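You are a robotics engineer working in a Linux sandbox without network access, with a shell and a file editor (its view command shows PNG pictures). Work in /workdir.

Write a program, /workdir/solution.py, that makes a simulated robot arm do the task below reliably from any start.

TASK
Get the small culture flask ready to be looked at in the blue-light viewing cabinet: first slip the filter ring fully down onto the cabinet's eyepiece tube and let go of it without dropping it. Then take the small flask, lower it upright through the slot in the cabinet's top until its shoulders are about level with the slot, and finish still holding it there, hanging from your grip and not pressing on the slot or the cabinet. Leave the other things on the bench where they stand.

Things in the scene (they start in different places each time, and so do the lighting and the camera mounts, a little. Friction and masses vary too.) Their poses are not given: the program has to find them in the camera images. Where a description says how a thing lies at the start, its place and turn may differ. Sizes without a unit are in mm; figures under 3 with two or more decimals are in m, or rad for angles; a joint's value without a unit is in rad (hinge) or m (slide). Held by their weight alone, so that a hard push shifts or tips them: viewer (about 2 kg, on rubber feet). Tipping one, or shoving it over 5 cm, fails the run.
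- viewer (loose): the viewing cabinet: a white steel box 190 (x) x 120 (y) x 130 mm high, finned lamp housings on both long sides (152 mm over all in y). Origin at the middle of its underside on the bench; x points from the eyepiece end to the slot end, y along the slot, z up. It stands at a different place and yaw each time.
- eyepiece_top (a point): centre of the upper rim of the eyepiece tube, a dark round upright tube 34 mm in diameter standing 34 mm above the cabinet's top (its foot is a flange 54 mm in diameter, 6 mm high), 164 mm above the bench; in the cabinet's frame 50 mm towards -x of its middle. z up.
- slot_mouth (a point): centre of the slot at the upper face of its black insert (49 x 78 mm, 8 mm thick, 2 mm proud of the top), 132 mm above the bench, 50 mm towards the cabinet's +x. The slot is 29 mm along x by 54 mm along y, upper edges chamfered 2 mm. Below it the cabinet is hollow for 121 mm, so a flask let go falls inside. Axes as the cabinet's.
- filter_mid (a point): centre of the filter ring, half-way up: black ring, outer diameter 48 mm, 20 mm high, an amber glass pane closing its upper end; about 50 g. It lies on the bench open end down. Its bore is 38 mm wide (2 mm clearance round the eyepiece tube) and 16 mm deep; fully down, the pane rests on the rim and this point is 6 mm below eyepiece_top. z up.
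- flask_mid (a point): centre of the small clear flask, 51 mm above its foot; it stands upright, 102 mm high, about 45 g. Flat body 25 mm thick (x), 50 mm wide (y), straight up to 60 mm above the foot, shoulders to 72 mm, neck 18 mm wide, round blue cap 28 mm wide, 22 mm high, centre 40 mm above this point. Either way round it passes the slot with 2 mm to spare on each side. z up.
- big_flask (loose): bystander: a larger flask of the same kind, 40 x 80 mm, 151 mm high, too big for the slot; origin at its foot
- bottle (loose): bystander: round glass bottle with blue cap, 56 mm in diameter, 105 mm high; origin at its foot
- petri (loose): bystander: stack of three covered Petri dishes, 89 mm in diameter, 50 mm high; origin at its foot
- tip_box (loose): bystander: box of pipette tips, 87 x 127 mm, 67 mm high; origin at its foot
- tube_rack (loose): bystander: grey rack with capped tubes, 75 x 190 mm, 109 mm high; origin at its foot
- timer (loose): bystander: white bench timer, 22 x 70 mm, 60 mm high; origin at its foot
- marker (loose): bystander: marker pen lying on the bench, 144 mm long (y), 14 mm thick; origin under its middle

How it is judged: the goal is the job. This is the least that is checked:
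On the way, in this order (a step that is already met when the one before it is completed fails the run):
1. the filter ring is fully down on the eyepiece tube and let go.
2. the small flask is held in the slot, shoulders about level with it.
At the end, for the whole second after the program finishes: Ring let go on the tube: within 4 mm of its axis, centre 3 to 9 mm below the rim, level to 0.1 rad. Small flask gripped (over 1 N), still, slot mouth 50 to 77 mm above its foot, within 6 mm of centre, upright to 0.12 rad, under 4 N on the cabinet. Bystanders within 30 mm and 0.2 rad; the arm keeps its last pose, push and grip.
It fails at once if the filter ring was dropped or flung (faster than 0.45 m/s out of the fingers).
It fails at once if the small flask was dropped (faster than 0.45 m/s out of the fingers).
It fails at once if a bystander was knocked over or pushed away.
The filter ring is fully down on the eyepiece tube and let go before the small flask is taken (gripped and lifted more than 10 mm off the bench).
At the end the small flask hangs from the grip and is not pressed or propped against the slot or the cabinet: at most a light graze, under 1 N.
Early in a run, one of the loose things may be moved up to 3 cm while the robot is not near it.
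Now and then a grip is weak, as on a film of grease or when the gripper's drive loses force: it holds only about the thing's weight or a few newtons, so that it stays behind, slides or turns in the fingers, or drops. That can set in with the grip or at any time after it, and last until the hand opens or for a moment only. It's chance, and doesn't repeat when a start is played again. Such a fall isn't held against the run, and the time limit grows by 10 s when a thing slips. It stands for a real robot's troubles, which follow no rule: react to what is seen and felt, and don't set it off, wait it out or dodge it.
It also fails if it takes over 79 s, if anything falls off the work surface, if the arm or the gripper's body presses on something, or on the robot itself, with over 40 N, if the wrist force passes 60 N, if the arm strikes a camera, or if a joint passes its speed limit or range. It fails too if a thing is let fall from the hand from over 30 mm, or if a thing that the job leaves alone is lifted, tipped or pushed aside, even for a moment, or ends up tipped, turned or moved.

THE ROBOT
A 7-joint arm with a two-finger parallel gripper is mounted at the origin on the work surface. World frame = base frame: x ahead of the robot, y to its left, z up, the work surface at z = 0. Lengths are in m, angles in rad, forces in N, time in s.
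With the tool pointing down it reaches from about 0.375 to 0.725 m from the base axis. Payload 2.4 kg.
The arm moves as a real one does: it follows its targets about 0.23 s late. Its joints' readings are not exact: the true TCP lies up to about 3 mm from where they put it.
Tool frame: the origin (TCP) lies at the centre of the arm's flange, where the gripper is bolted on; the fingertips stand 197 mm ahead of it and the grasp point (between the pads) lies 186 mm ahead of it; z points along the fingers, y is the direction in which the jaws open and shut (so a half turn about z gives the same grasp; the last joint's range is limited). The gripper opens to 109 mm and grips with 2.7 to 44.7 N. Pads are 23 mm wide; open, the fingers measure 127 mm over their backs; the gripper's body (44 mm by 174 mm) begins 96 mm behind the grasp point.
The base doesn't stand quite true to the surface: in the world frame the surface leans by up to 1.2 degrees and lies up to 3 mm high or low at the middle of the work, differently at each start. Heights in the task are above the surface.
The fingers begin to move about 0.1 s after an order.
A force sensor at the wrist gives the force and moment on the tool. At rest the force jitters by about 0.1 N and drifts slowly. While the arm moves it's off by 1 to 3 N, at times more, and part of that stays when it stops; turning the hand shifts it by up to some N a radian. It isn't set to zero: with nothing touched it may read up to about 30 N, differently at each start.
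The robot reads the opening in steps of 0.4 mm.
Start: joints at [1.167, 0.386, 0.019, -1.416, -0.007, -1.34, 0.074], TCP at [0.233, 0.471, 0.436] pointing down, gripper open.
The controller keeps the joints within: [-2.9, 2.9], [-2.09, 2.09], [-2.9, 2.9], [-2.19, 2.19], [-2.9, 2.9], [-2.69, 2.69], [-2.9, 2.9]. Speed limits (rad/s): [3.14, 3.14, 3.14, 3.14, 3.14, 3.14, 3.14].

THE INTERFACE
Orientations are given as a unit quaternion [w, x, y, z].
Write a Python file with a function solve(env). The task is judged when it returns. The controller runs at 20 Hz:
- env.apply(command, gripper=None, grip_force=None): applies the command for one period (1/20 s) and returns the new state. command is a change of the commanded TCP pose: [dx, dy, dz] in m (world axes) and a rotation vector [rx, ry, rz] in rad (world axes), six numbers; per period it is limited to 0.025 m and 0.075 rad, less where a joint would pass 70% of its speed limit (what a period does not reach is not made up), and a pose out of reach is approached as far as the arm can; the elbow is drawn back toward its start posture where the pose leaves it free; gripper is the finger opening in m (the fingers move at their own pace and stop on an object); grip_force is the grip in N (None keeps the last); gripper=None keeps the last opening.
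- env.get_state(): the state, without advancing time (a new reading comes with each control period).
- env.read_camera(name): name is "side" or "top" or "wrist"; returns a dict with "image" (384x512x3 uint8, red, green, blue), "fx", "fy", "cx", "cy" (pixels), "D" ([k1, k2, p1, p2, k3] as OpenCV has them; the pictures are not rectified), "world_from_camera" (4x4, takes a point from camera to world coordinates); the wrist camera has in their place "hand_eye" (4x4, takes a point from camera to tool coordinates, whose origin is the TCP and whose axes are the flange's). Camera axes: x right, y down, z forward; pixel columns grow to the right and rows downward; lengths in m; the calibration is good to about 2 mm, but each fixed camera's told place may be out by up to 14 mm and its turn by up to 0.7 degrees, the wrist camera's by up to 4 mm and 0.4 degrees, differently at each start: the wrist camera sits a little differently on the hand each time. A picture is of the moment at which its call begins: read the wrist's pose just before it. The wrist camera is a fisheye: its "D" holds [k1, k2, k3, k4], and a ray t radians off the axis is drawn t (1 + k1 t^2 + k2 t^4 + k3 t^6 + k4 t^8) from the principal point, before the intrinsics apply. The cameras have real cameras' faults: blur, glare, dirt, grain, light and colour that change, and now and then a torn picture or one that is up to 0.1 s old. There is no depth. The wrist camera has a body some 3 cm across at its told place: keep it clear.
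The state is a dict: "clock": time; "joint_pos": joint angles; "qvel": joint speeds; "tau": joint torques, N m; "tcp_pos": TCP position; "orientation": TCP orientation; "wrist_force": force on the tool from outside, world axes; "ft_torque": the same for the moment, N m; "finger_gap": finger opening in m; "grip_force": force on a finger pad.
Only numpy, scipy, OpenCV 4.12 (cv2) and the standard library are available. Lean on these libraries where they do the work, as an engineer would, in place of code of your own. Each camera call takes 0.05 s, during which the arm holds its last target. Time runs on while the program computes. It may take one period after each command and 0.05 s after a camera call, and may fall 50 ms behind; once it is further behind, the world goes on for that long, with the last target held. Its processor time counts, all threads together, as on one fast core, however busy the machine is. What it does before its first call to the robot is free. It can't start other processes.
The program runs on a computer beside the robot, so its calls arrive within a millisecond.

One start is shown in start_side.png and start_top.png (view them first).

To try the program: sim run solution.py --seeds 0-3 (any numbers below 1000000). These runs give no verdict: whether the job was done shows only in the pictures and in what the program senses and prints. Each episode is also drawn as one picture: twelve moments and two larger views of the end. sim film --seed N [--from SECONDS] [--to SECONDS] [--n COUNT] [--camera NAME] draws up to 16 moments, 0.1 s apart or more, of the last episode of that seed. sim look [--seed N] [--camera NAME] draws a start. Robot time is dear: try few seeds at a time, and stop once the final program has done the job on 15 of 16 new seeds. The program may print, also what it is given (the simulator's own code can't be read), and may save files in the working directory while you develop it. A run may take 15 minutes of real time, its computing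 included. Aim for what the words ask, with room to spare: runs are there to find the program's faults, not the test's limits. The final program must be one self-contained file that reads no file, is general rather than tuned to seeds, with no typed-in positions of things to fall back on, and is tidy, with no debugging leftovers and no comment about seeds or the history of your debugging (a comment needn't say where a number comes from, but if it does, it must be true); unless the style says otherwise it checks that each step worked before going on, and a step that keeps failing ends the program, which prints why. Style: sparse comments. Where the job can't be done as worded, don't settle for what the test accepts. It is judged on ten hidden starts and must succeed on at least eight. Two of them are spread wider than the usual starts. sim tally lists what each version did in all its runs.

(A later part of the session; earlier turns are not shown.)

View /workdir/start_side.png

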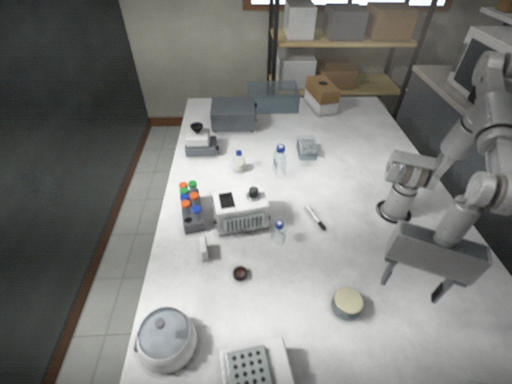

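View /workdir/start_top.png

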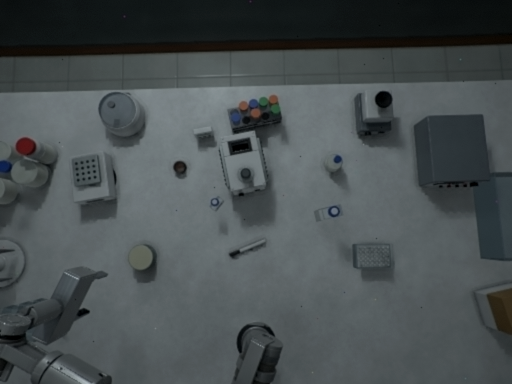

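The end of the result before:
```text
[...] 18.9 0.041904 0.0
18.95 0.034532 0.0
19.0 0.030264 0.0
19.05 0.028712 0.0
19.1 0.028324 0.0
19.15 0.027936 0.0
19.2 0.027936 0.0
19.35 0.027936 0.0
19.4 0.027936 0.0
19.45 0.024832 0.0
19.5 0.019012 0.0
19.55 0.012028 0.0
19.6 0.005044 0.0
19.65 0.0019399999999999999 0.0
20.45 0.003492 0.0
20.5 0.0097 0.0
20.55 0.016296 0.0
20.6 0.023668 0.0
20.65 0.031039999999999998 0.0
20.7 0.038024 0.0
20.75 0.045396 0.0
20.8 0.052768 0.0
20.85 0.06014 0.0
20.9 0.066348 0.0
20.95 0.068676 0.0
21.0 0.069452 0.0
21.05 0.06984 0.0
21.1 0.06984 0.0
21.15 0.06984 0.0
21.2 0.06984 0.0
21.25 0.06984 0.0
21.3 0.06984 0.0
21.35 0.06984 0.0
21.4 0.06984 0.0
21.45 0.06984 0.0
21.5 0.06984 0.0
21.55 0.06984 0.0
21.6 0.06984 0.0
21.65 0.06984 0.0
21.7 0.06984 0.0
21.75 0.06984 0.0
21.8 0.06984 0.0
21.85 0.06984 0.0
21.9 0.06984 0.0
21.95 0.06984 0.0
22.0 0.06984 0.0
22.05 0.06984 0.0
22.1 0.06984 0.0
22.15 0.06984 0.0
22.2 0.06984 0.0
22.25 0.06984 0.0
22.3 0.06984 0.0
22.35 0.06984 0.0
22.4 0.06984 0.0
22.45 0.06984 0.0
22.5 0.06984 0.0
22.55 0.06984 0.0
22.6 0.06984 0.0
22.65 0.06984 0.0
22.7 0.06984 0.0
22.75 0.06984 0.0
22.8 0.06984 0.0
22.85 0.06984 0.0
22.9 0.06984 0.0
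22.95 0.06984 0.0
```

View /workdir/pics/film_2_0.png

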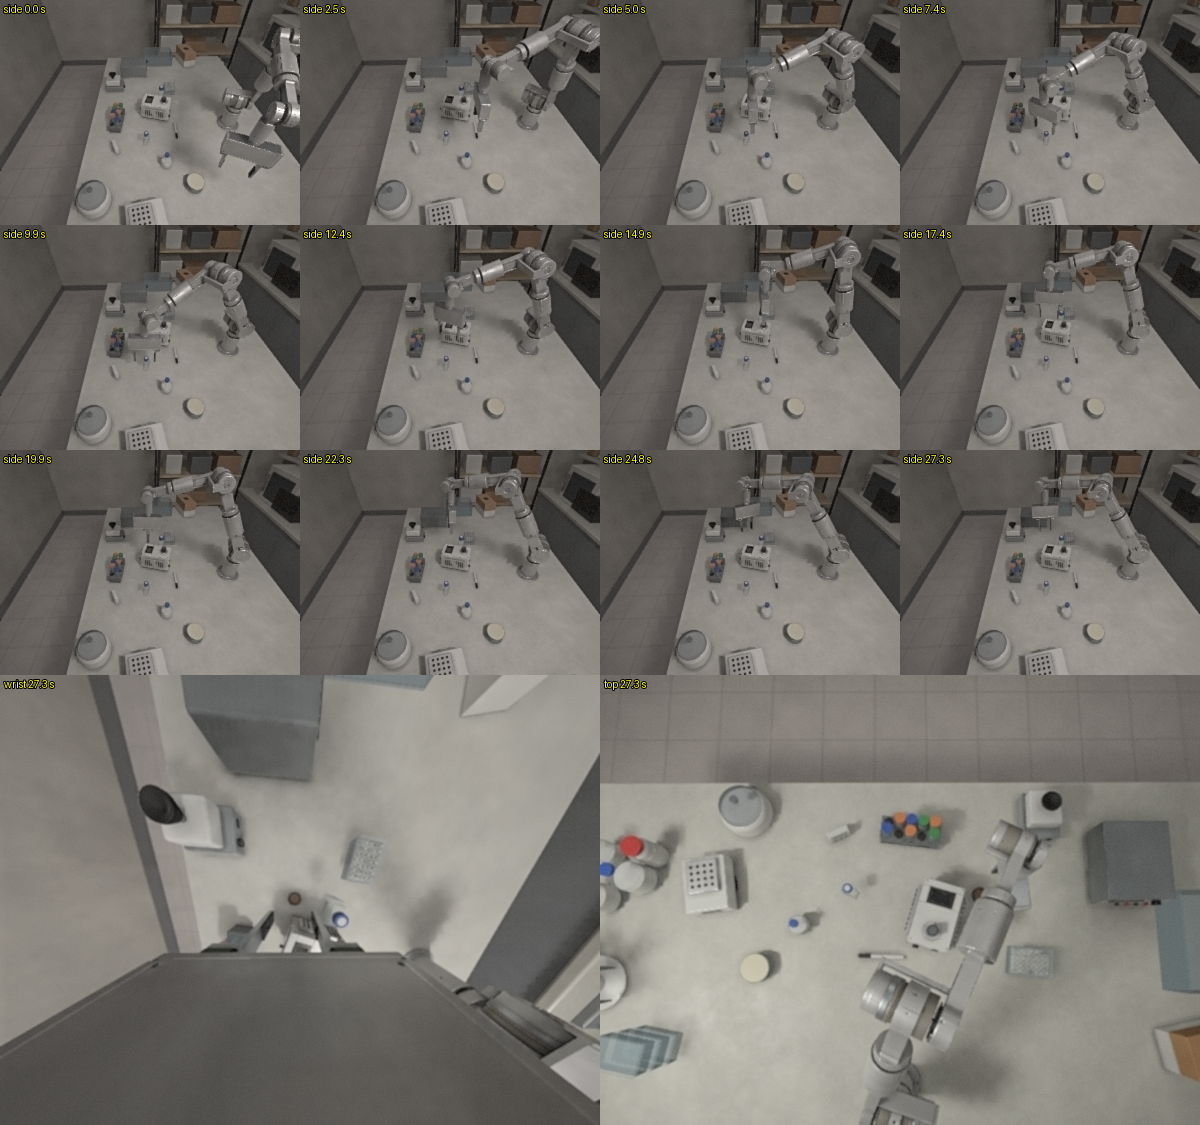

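```bash
cd /workdir; mkdir -p looks; time (for s in $(seq 16 63); do sim look --seed $s --camera top >/dev/null; done); for s in $(seq 4 63); do mv pics/look_$s.png looks/top_$s.png; done
python3 -c "
import pickle,cv2,numpy as np
sh,log=pickle.load(open('d/q0.pkl','rb'))
out=[]
for i,(u,v) in zip((6,8,10,12,14),((270,133),(250,171),(250,198),(245,196),(243,202))):
  for k in (0,1):
    im=sh[i+k]['image'][v-30:v+30,u-30:u+30,::-1].astype(float)
    out.append(cv2.resize(np.clip((im-180)*255/75,0,255).astype('uint8'),None,fx=6,fy=6,interpolation=cv2.INTER_NEAREST))
cv2.imwrite('d/m.png',np.vstack([np.hstack(out[0::2]),np.hstack(out[1::2])]))"
```

View /workdir/d/m.png

```text

real	1m59.711s
user	0m1.233s
sys	0m0.290s
```

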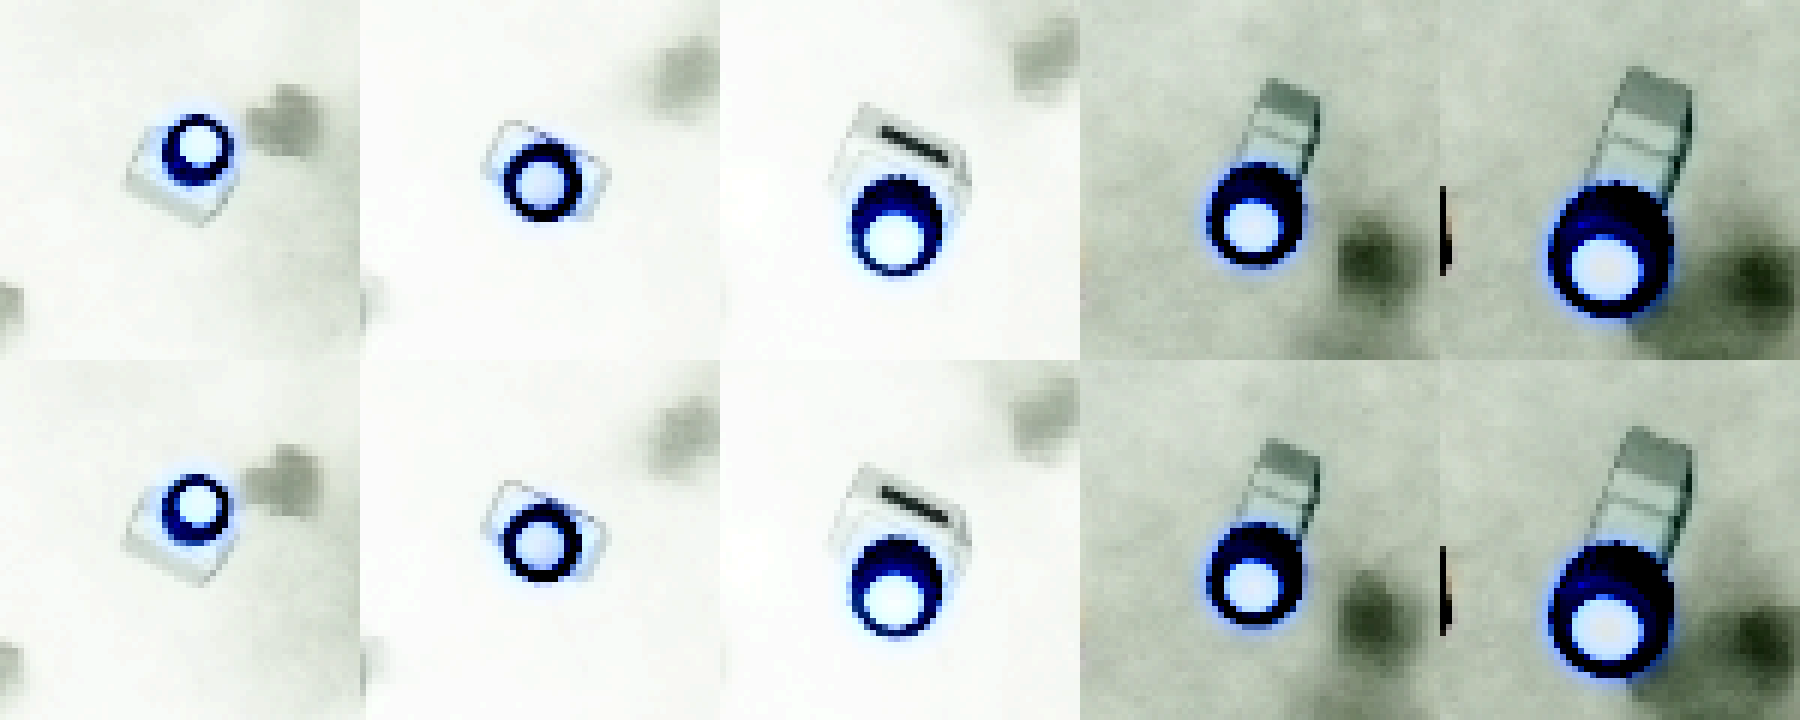

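```bash
cd /workdir; cat > vis.py <<'E'
import cv2
import numpy as np
from scipy.optimize import least_squares
from scipy.spatial.transform import Rotation as Rot

cv2.setNumThreads(1)

GRASP, TIP = 0.186, 0.197
RING_R, RING_H = 0.024, 0.020
TUBE_R, TUBE_TOP, SLOT_TOP, HALF_SPAN = 0.017, 0.164, 0.132, 0.050
CAP_R, CAP_LOW, CAP_TOP = 0.014, 0.080, 0.102
CELL = 0.002
BENCH = ((0.24, 0.82), (-0.50, 0.50))


def turn(yaw):
    c, s = np.cos(yaw), np.sin(yaw)
    return np.array([[c, -s, 0], [s, c, 0], [0, 0, 1]])


def wrap(angle, period=2 * np.pi):
    return (angle + period / 2) % period - period / 2


def tool_pose(state):
    T = np.eye(4)
    T[:3, :3] = Rot.from_quat(np.roll(state["orientation"], -1)).as_matrix()
    T[:3, 3] = state["tcp_pos"]
    return T


def box_edges(low, high, n=5):
    g = np.stack(np.meshgrid(*[np.linspace(a, b, n) for a, b in zip(low, high)]), -1)
    return g.reshape(-1, 3)


class View:
    """A picture with its camera model; `tool` is the hand's pose for the wrist camera."""

    def __init__(self, shot, image, tool=None, gap=None):
        self.rgb = image.astype(np.float32)
        self.log = np.log(self.rgb + 10)
        self.f = np.array([shot["fx"], shot["fy"]])
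        self.c = np.array([shot["cx"], shot["cy"]])
        self.D = np.asarray(shot["D"])
        self.tool = tool
        self.mount = shot["world_from_camera" if tool is None else "hand_eye"]
        self.pose = self.mount if tool is None else tool @ self.mount
        self.free = np.full(image.shape[:2], 255, np.uint8)
        if tool is not None:
            self.mask_hand(gap / 2)

    def mask_hand(self, half):
        parts = [((-0.024, -0.089, 0.03), (0.024, 0.089, 0.093))]
        for s in (-1, 1):
            parts.append(((-0.014, s * (half - 0.002), 0.09), (0.014, s * (half + 0.012), TIP + 0.003)))
            parts.append(((-0.02, s * half, 0.09), (0.02, s * (half + 0.04), 0.11)))
        for low, high in parts:
            px = self.project(box_edges(low, high), self.mount)
            cv2.fillConvexPoly(self.free, cv2.convexHull(px.round().astype(np.int32)), 0)

    def project(self, points, pose=None):
        T = self.pose if pose is None else pose
        p = (points - T[:3, 3]) @ T[:3, :3]
        xy, z, k = p[..., :2], p[..., 2], self.D
        r = np.hypot(p[..., 0], p[..., 1]) + 1e-9
        if self.tool is None:
            r2 = (r / z) ** 2
            scale = (1 + r2 * (k[0] + r2 * (k[1] + r2 * k[4]))) / z
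        else:
            t = np.arctan2(r, z)
            t2 = t * t
            scale = t * (1 + t2 * (k[0] + t2 * (k[1] + t2 * (k[2] + t2 * k[3])))) / r
        return xy * scale[..., None] * self.f + self.c

    def sample(self, image, px):
        return cv2.remap(image, px.astype(np.float32), None, cv2.INTER_LINEAR, borderMode=cv2.BORDER_REPLICATE)

    def visible(self, px):
        return cv2.remap(self.free, px.astype(np.float32), None, cv2.INTER_NEAREST) > 0

    def plan(self, area, z):
        """The log picture redrawn on the level plane at height z, and where it is valid."""
        x, y = np.meshgrid(*[np.arange(a, b, CELL) for a, b in area], indexing="ij")
        px = self.project(np.stack([x, y, np.full_like(x, z)], -1))
        return self.sample(self.log, px), self.visible(px)


def grid(reach):
    n = round(reach / CELL)
    return np.mgrid[-n:n + 1, -n:n + 1] * CELL


def match(image, template, floor):
    """Normalised correlation, faded out where the contrast is below `floor`."""
    t = cv2.GaussianBlur(template.astype(np.float32), (0, 0), 1.0)
    t -= t.mean()
    t /= np.sqrt((t * t).sum() * t.size)
    spread = cv2.blur(image * image, t.shape) - cv2.blur(image, t.shape) ** 2
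    return cv2.filter2D(image, -1, t) / np.sqrt(np.maximum(spread, 0) + floor ** 2)


def ring_score(plan):
    r = np.hypot(*grid(0.036))
    dark = match(plan[..., 1], -1.0 * (r < RING_R) + 0.2 * (r < 0.018), 0.1)
    amber = match(plan[..., 0] - plan[..., 2], r < 0.02, 0.03)
    return 0.6 * dark + 0.4 * amber


def cap_score(plan):
    r = np.hypot(*grid(0.024))
    rim = (r < CAP_R) & (r > 0.009)
    dark = match(plan[..., 0], -1.0 * rim + 0.3 * (r <= 0.009), 0.03)
    blue = match(plan[..., 2] - plan[..., 0], (r < CAP_R) - 0.4 * (r <= 0.009), 0.03)
    return 0.5 * (dark + blue)


def peaks(score, area, count):
    score, found = score.copy(), []
    for _ in range(count):
        _, best, _, (j, i) = cv2.minMaxLoc(score)
        found.append((np.array([area[0][0] + i * CELL, area[1][0] + j * CELL]), best))
        cv2.circle(score, (j, i), 15, -1, -1)
    return found


def find_cabinet(view):
    slot_plan = view.plan(BENCH, SLOT_TOP)[0][..., 1]
    tube = match(view.plan(BENCH, TUBE_TOP)[0][..., 1], -1.0 * (np.hypot(*grid(0.03)) < TUBE_R), 0.1)
    tube = cv2.dilate(tube, np.ones((5, 5)))
    x, y = grid(0.05)
    best = (-1,)
    for yaw in np.arange(-90, 90, 10) * np.pi / 180:
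        c, s = np.cos(yaw), np.sin(yaw)
        insert = (abs(c * x + s * y) < 0.0245) & (abs(c * y - s * x) < 0.039)
        slot = match(slot_plan, -1.0 * insert, 0.1)
        for a in (yaw, wrap(yaw + np.pi)):
            d = 2 * HALF_SPAN / CELL * np.array([np.sin(a), np.cos(a)])
            moved = cv2.warpAffine(tube, np.c_[np.eye(2), d], tube.shape[::-1])
            (xy, score), = peaks((slot + moved) / 2, BENCH, 1)
            if score > best[0]:
                best = (score, xy - HALF_SPAN * turn(a)[:2, 0], a)
    return best
E
cat > t1.py <<'E'
from vis import *
import pickle,time
p=pickle.load(open('d/p0.pkl','rb'))
tiles=[]
for s in ['p']+list(range(4,64)):
    im=p['top'][0]['image'] if s=='p' else cv2.imread(f'looks/top_{s}.png')[...,::-1]
    t=time.time();v=View(p['top'][0],im)
    c=find_cabinet(v); r=peaks(ring_score(v.plan(BENCH,.02)[0]),BENCH,2); f=peaks(cap_score(v.plan(BENCH,.1)[0]),BENCH,3)
    print(s,'%.2f cab %.2f'%(time.time()-t,c[0]),c[1].round(2),round(c[2],2),'ring',r[0][0].round(2),[round(a[1],2) for a in r],'flask',f[0][0].round(2),[round(a[1],2) for a in f])
    o=np.clip(im[...,::-1]*(150/np.median(im[100:250,150:350])),0,255).astype('uint8').copy()
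    for P,col in ((np.r_[c[1]+.05*turn(c[2])[:2,0],.132],(0,255,0)),(np.r_[r[0][0],.02],(0,0,255)),(np.r_[f[0][0],.1],(0,255,255))):
        cv2.circle(o,tuple(v.project(P).astype(int)),12,col,1)
    tiles.append(o[90:270,130:400])
tiles+=[tiles[0]*0]*2
cv2.imwrite('d/m.png',np.vstack([np.hstack(tiles[i:i+7]) for i in range(0,63,7)]))
E
python3 t1.py
```

View /workdir/d/m.png

```text
p 0.29 cab 0.87 [ 0.51 -0.12] -0.35 ring [ 0.57 -0.28] [0.89, 0.36] flask [0.59 0.15] [0.68, 0.62, 0.56]
4 0.29 cab 0.84 [ 0.54 -0.05] -0.35 ring [0.44 0.27] [0.92, 0.47] flask [ 0.57 -0.27] [0.81, 0.61, 0.57]
5 0.28 cab 0.82 [0.53 0.08] -0.17 ring [ 0.52 -0.25] [0.67, 0.34] flask [ 0.61 -0.17] [0.81, 0.64, 0.47]
6 0.27 cab 0.84 [0.5  0.07] -0.17 ring [ 0.59 -0.4 ] [0.91, 0.44] flask [ 0.53 -0.14] [0.83, 0.6, 0.58]
7 0.27 cab 0.77 [ 0.65 -0.03] -0.17 ring [0.6  0.26] [0.87, 0.42] flask [0.43 0.19] [0.78, 0.57, 0.52]
8 0.28 cab 0.87 [ 0.6  -0.02] 0.17 ring [0.48 0.25] [0.91, 0.54] flask [0.55 0.2 ] [0.82, 0.6, 0.6]
9 0.26 cab 0.82 [ 0.65 -0.01] 0.17 ring [ 0.51 -0.31] [0.92, 0.35] flask [ 0.53 -0.38] [0.77, 0.56, 0.5]
10 0.27 cab 0.84 [ 0.58 -0.02] -0.17 ring [0.61 0.29] [0.92, 0.49] flask [0.69 0.26] [0.77, 0.57, 0.53]
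11 0.27 cab 0.83 [ 0.56 -0.06] -0.35 ring [ 0.59 -0.26] [0.9, 0.53] flask [0.54 0.15] [0.82, 0.59, 0.48]
12 0.27 cab 0.85 [ 0.53 -0.02] -0.17 ring [0.55 0.17] [0.9, 0.57] flask [ 0.53 -0.16] [0.78, 0.61, 0.59]
13 0.27 cab 0.84 [0.52 0.03] -0.17 ring [ 0.59 -0.28] [0.88, 0.48] flask [ 0.37 -0.24] [0.8, 0.64, 0.54]
14 0.26 cab 0.78 [0.68 0.03] 0.17 ring [ 0.53 -0.32] [0.85, 0.43] flask [0.59 0.37] [0.71, 0.58, 0.4]
15 0.27 cab 0.85 [0.57 0.09] -0.35 ring [ 0.65 -0.34] [0.79, 0.4] flask [0.45 0.25] [0.79, 0.61, 0.53]
16 0.28 cab 0.85 [0.56 0.04] -0.17 ring [0.46 0.25] [0.93, 0.71] flask [ 0.56 -0.31] [0.75, 0.57, 0.49]
17 0.26 cab 0.85 [ 0.49 -0.11] -0.17 ring [0.47 0.26] [0.84, 0.5] flask [0.63 0.15] [0.76, 0.58, 0.54]
18 0.26 cab 0.82 [ 0.54 -0.04] -0.35 ring [0.43 0.28] [0.89, 0.38] flask [0.66 0.3 ] [0.74, 0.64, 0.57]
19 0.26 cab 0.84 [ 0.48 -0.06] -0.35 ring [ 0.61 -0.26] [0.88, 0.5] flask [0.47 0.36] [0.78, 0.6, 0.58]
20 0.27 cab 0.82 [ 0.66 -0.07] 0.0 ring [ 0.61 -0.38] [0.84, 0.34] flask [0.6  0.27] [0.8, 0.55, 0.45]
21 0.26 cab 0.80 [ 0.61 -0.1 ] -0.17 ring [ 0.64 -0.31] [0.92, 0.62] flask [0.53 0.15] [0.77, 0.59, 0.5]
22 0.26 cab 0.74 [ 0.51 -0.03] 0.17 ring [ 0.66 -0.29] [0.9, 0.52] flask [0.45 0.18] [0.77, 0.6, 0.47]
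23 0.24 cab 0.82 [0.55 0.06] -0.17 ring [ 0.44 -0.26] [0.91, 0.65] flask [0.67 0.21] [0.74, 0.6, 0.52]
24 0.27 cab 0.88 [ 0.49 -0.09] 0.0 ring [0.37 0.27] [0.87, 0.53] flask [ 0.5  -0.31] [0.82, 0.62, 0.55]
25 0.28 cab 0.80 [ 0.59 -0.11] -0.17 ring [0.62 0.23] [0.89, 0.46] flask [0.39 0.29] [0.8, 0.54, 0.49]
26 0.27 cab 0.81 [ 0.65 -0.07] 0.0 ring [0.61 0.36] [0.91, 0.32] flask [ 0.57 -0.27] [0.78, 0.58, 0.56]
27 0.26 cab 0.83 [0.59 0.06] -0.17 ring [ 0.5  -0.13] [0.9, 0.7] flask [0.58 0.27] [0.76, 0.58, 0.5]
28 0.27 cab 0.85 [ 0.56 -0.04] -0.35 ring [ 0.63 -0.28] [0.86, 0.45] flask [ 0.45 -0.13] [0.8, 0.61, 0.48]
29 0.26 cab 0.84 [ 0.6  -0.11] -0.17 ring [ 0.61 -0.3 ] [0.86, 0.58] flask [0.55 0.08] [0.77, 0.54, 0.54]
30 0.26 cab 0.83 [0.53 0.  ] 0.0 ring [0.62 0.18] [0.87, 0.59] flask [ 0.43 -0.25] [0.77, 0.57, 0.51]
31 0.27 cab 0.80 [ 0.64 -0.04] 0.0 ring [ 0.49 -0.34] [0.91, 0.48] flask [0.45 0.25] [0.82, 0.58, 0.54]
32 0.27 cab 0.86 [ 0.64 -0.05] 0.0 ring [0.62 0.4 ] [0.65, 0.43] flask [0.59 0.26] [0.74, 0.57, 0.56]
33 0.26 cab 0.86 [0.57 0.  ] -0.17 ring [0.63 0.17] [0.9, 0.39] flask [0.54 0.2 ] [0.81, 0.56, 0.49]
34 0.27 cab 0.85 [ 0.5  -0.03] 0.0 ring [0.43 0.28] [0.92, 0.52] flask [0.66 0.17] [0.79, 0.57, 0.53]
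35 0.27 cab 0.84 [0.47 0.05] 0.35 ring [ 0.58 -0.36] [0.91, 0.44] flask [0.57 0.36] [0.78, 0.59, 0.53]
36 0.26 cab 0.76 [ 0.63 -0.05] 0.0 ring [ 0.62 -0.24] [0.9, 0.39] flask [ 0.36 -0.34] [0.76, 0.62, 0.43]
37 0.25 cab 0.84 [0.64 0.01] 0.17 ring [ 0.4  -0.36] [0.92, 0.43] flask [ 0.65 -0.29] [0.75, 0.59, 0.53]
38 0.26 cab 0.82 [ 0.65 -0.02] 0.0 ring [ 0.4  -0.33] [0.9, 0.43] flask [0.4  0.19] [0.84, 0.62, 0.52]
39 0.25 cab 0.74 [ 0.64 -0.  ] -0.17 ring [ 0.53 -0.27] [0.79, 0.42] flask [0.4 0.3] [0.83, 0.66, 0.43]
40 0.26 cab 0.85 [0.59 0.01] -0.17 ring [0.63 0.19] [0.91, 0.42] flask [ 0.48 -0.27] [0.82, 0.58, 0.52]
41 0.27 cab 0.77 [ 0.69 -0.1 ] 0.17 ring [ 0.51 -0.35] [0.88, 0.51] flask [ 0.61 -0.32] [0.72, 0.62, 0.45]
42 0.26 cab 0.81 [ 0.61 -0.09] 0.0 ring [ 0.53 -0.21] [0.86, 0.42] flask [0.52 0.34] [0.78, 0.59, 0.54]
43 0.26 cab 0.87 [0.6  0.03] 0.17 ring [ 0.61 -0.24] [0.93, 0.43] flask [0.52 0.23] [0.78, 0.58, 0.52]
44 0.28 cab 0.84 [0.52 0.01] 0.35 ring [ 0.52 -0.26] [0.89, 0.47] flask [0.6  0.26] [0.71, 0.58, 0.53]
45 0.27 cab 0.87 [ 0.6  -0.01] 0.17 ring [ 0.44 -0.28] [0.92, 0.35] flask [0.61 0.21] [0.76, 0.58, 0.56]
46 0.27 cab 0.86 [ 0.61 -0.11] 0.0 ring [0.42 0.25] [0.88, 0.37] flask [ 0.45 -0.26] [0.81, 0.55, 0.48]
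47 0.27 cab 0.86 [ 0.54 -0.03] -0.17 ring [ 0.66 -0.26] [0.9, 0.4] flask [ 0.54 -0.27] [0.81, 0.66, 0.54]
48 0.27 cab 0.81 [0.67 0.02] 0.17 ring [ 0.56 -0.34] [0.9, 0.65] flask [0.42 0.29] [0.74, 0.55, 0.53]
49 0.28 cab 0.84 [0.47 0.09] 0.17 ring [0.41 0.24] [0.81, 0.59] flask [ 0.6  -0.32] [0.76, 0.64, 0.57]
50 0.28 cab 0.83 [ 0.59 -0.03] 0.17 ring [ 0.44 -0.15] [0.9, 0.54] flask [0.43 0.23] [0.84, 0.6, 0.55]
51 0.28 cab 0.83 [0.48 0.05] -0.17 ring [ 0.59 -0.39] [0.88, 0.61] flask [ 0.46 -0.13] [0.84, 0.6, 0.59]
52 0.26 cab 0.85 [0.51 0.07] -0.35 ring [ 0.63 -0.26] [0.91, 0.49] flask [0.54 0.3 ] [0.8, 0.57, 0.48]
53 0.27 cab 0.84 [ 0.53 -0.07] 0.17 ring [0.64 0.27] [0.91, 0.3] flask [ 0.53 -0.23] [0.73, 0.63, 0.57]
54 0.26 cab 0.84 [0.51 0.04] 0.0 ring [0.53 0.23] [0.93, 0.53] flask [ 0.57 -0.25] [0.75, 0.54, 0.51]
55 0.25 cab 0.84 [0.52 0.08] -0.17 ring [ 0.49 -0.29] [0.88, 0.43] flask [ 0.68 -0.17] [0.81, 0.56, 0.52]
56 0.27 cab 0.85 [0.59 0.04] 0.17 ring [0.62 0.18] [0.89, 0.4] flask [0.44 0.28] [0.77, 0.58, 0.49]
57 0.26 cab 0.85 [ 0.56 -0.11] -0.17 ring [ 0.51 -0.25] [0.94, 0.4] flask [0.6  0.19] [0.78, 0.55, 0.54]
58 0.26 cab 0.82 [ 0.64 -0.07] -0.17 ring [ 0.54 -0.17] [0.9, 0.38] flask [0.56 0.34] [0.76, 0.63, 0.57]
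59 0.26 cab 0.82 [0.54 0.01] 0.0 ring [ 0.39 -0.27] [0.91, 0.42] flask [0.69 0.22] [0.7, 0.6, 0.55]
60 0.28 cab 0.81 [ 0.47 -0.13] 0.17 ring [0.57 0.26] [0.91, 0.48] flask [ 0.57 -0.3 ] [0.74, 0.59, 0.58]
61 0.27 cab 0.77 [ 0.66 -0.04] 0.17 ring [ 0.46 -0.26] [0.8, 0.4] flask [0.55 0.19] [0.74, 0.62, 0.58]
62 0.26 cab 0.86 [0.65 0.1 ] -0.17 ring [ 0.44 -0.22] [0.9, 0.47] flask [ 0.6  -0.36] [0.74, 0.53, 0.48]
63 0.27 cab 0.84 [ 0.54 -0.04] 0.0 ring [ 0.69 -0.21] [0.91, 0.53] flask [ 0.48 -0.32] [0.78, 0.64, 0.54]
```

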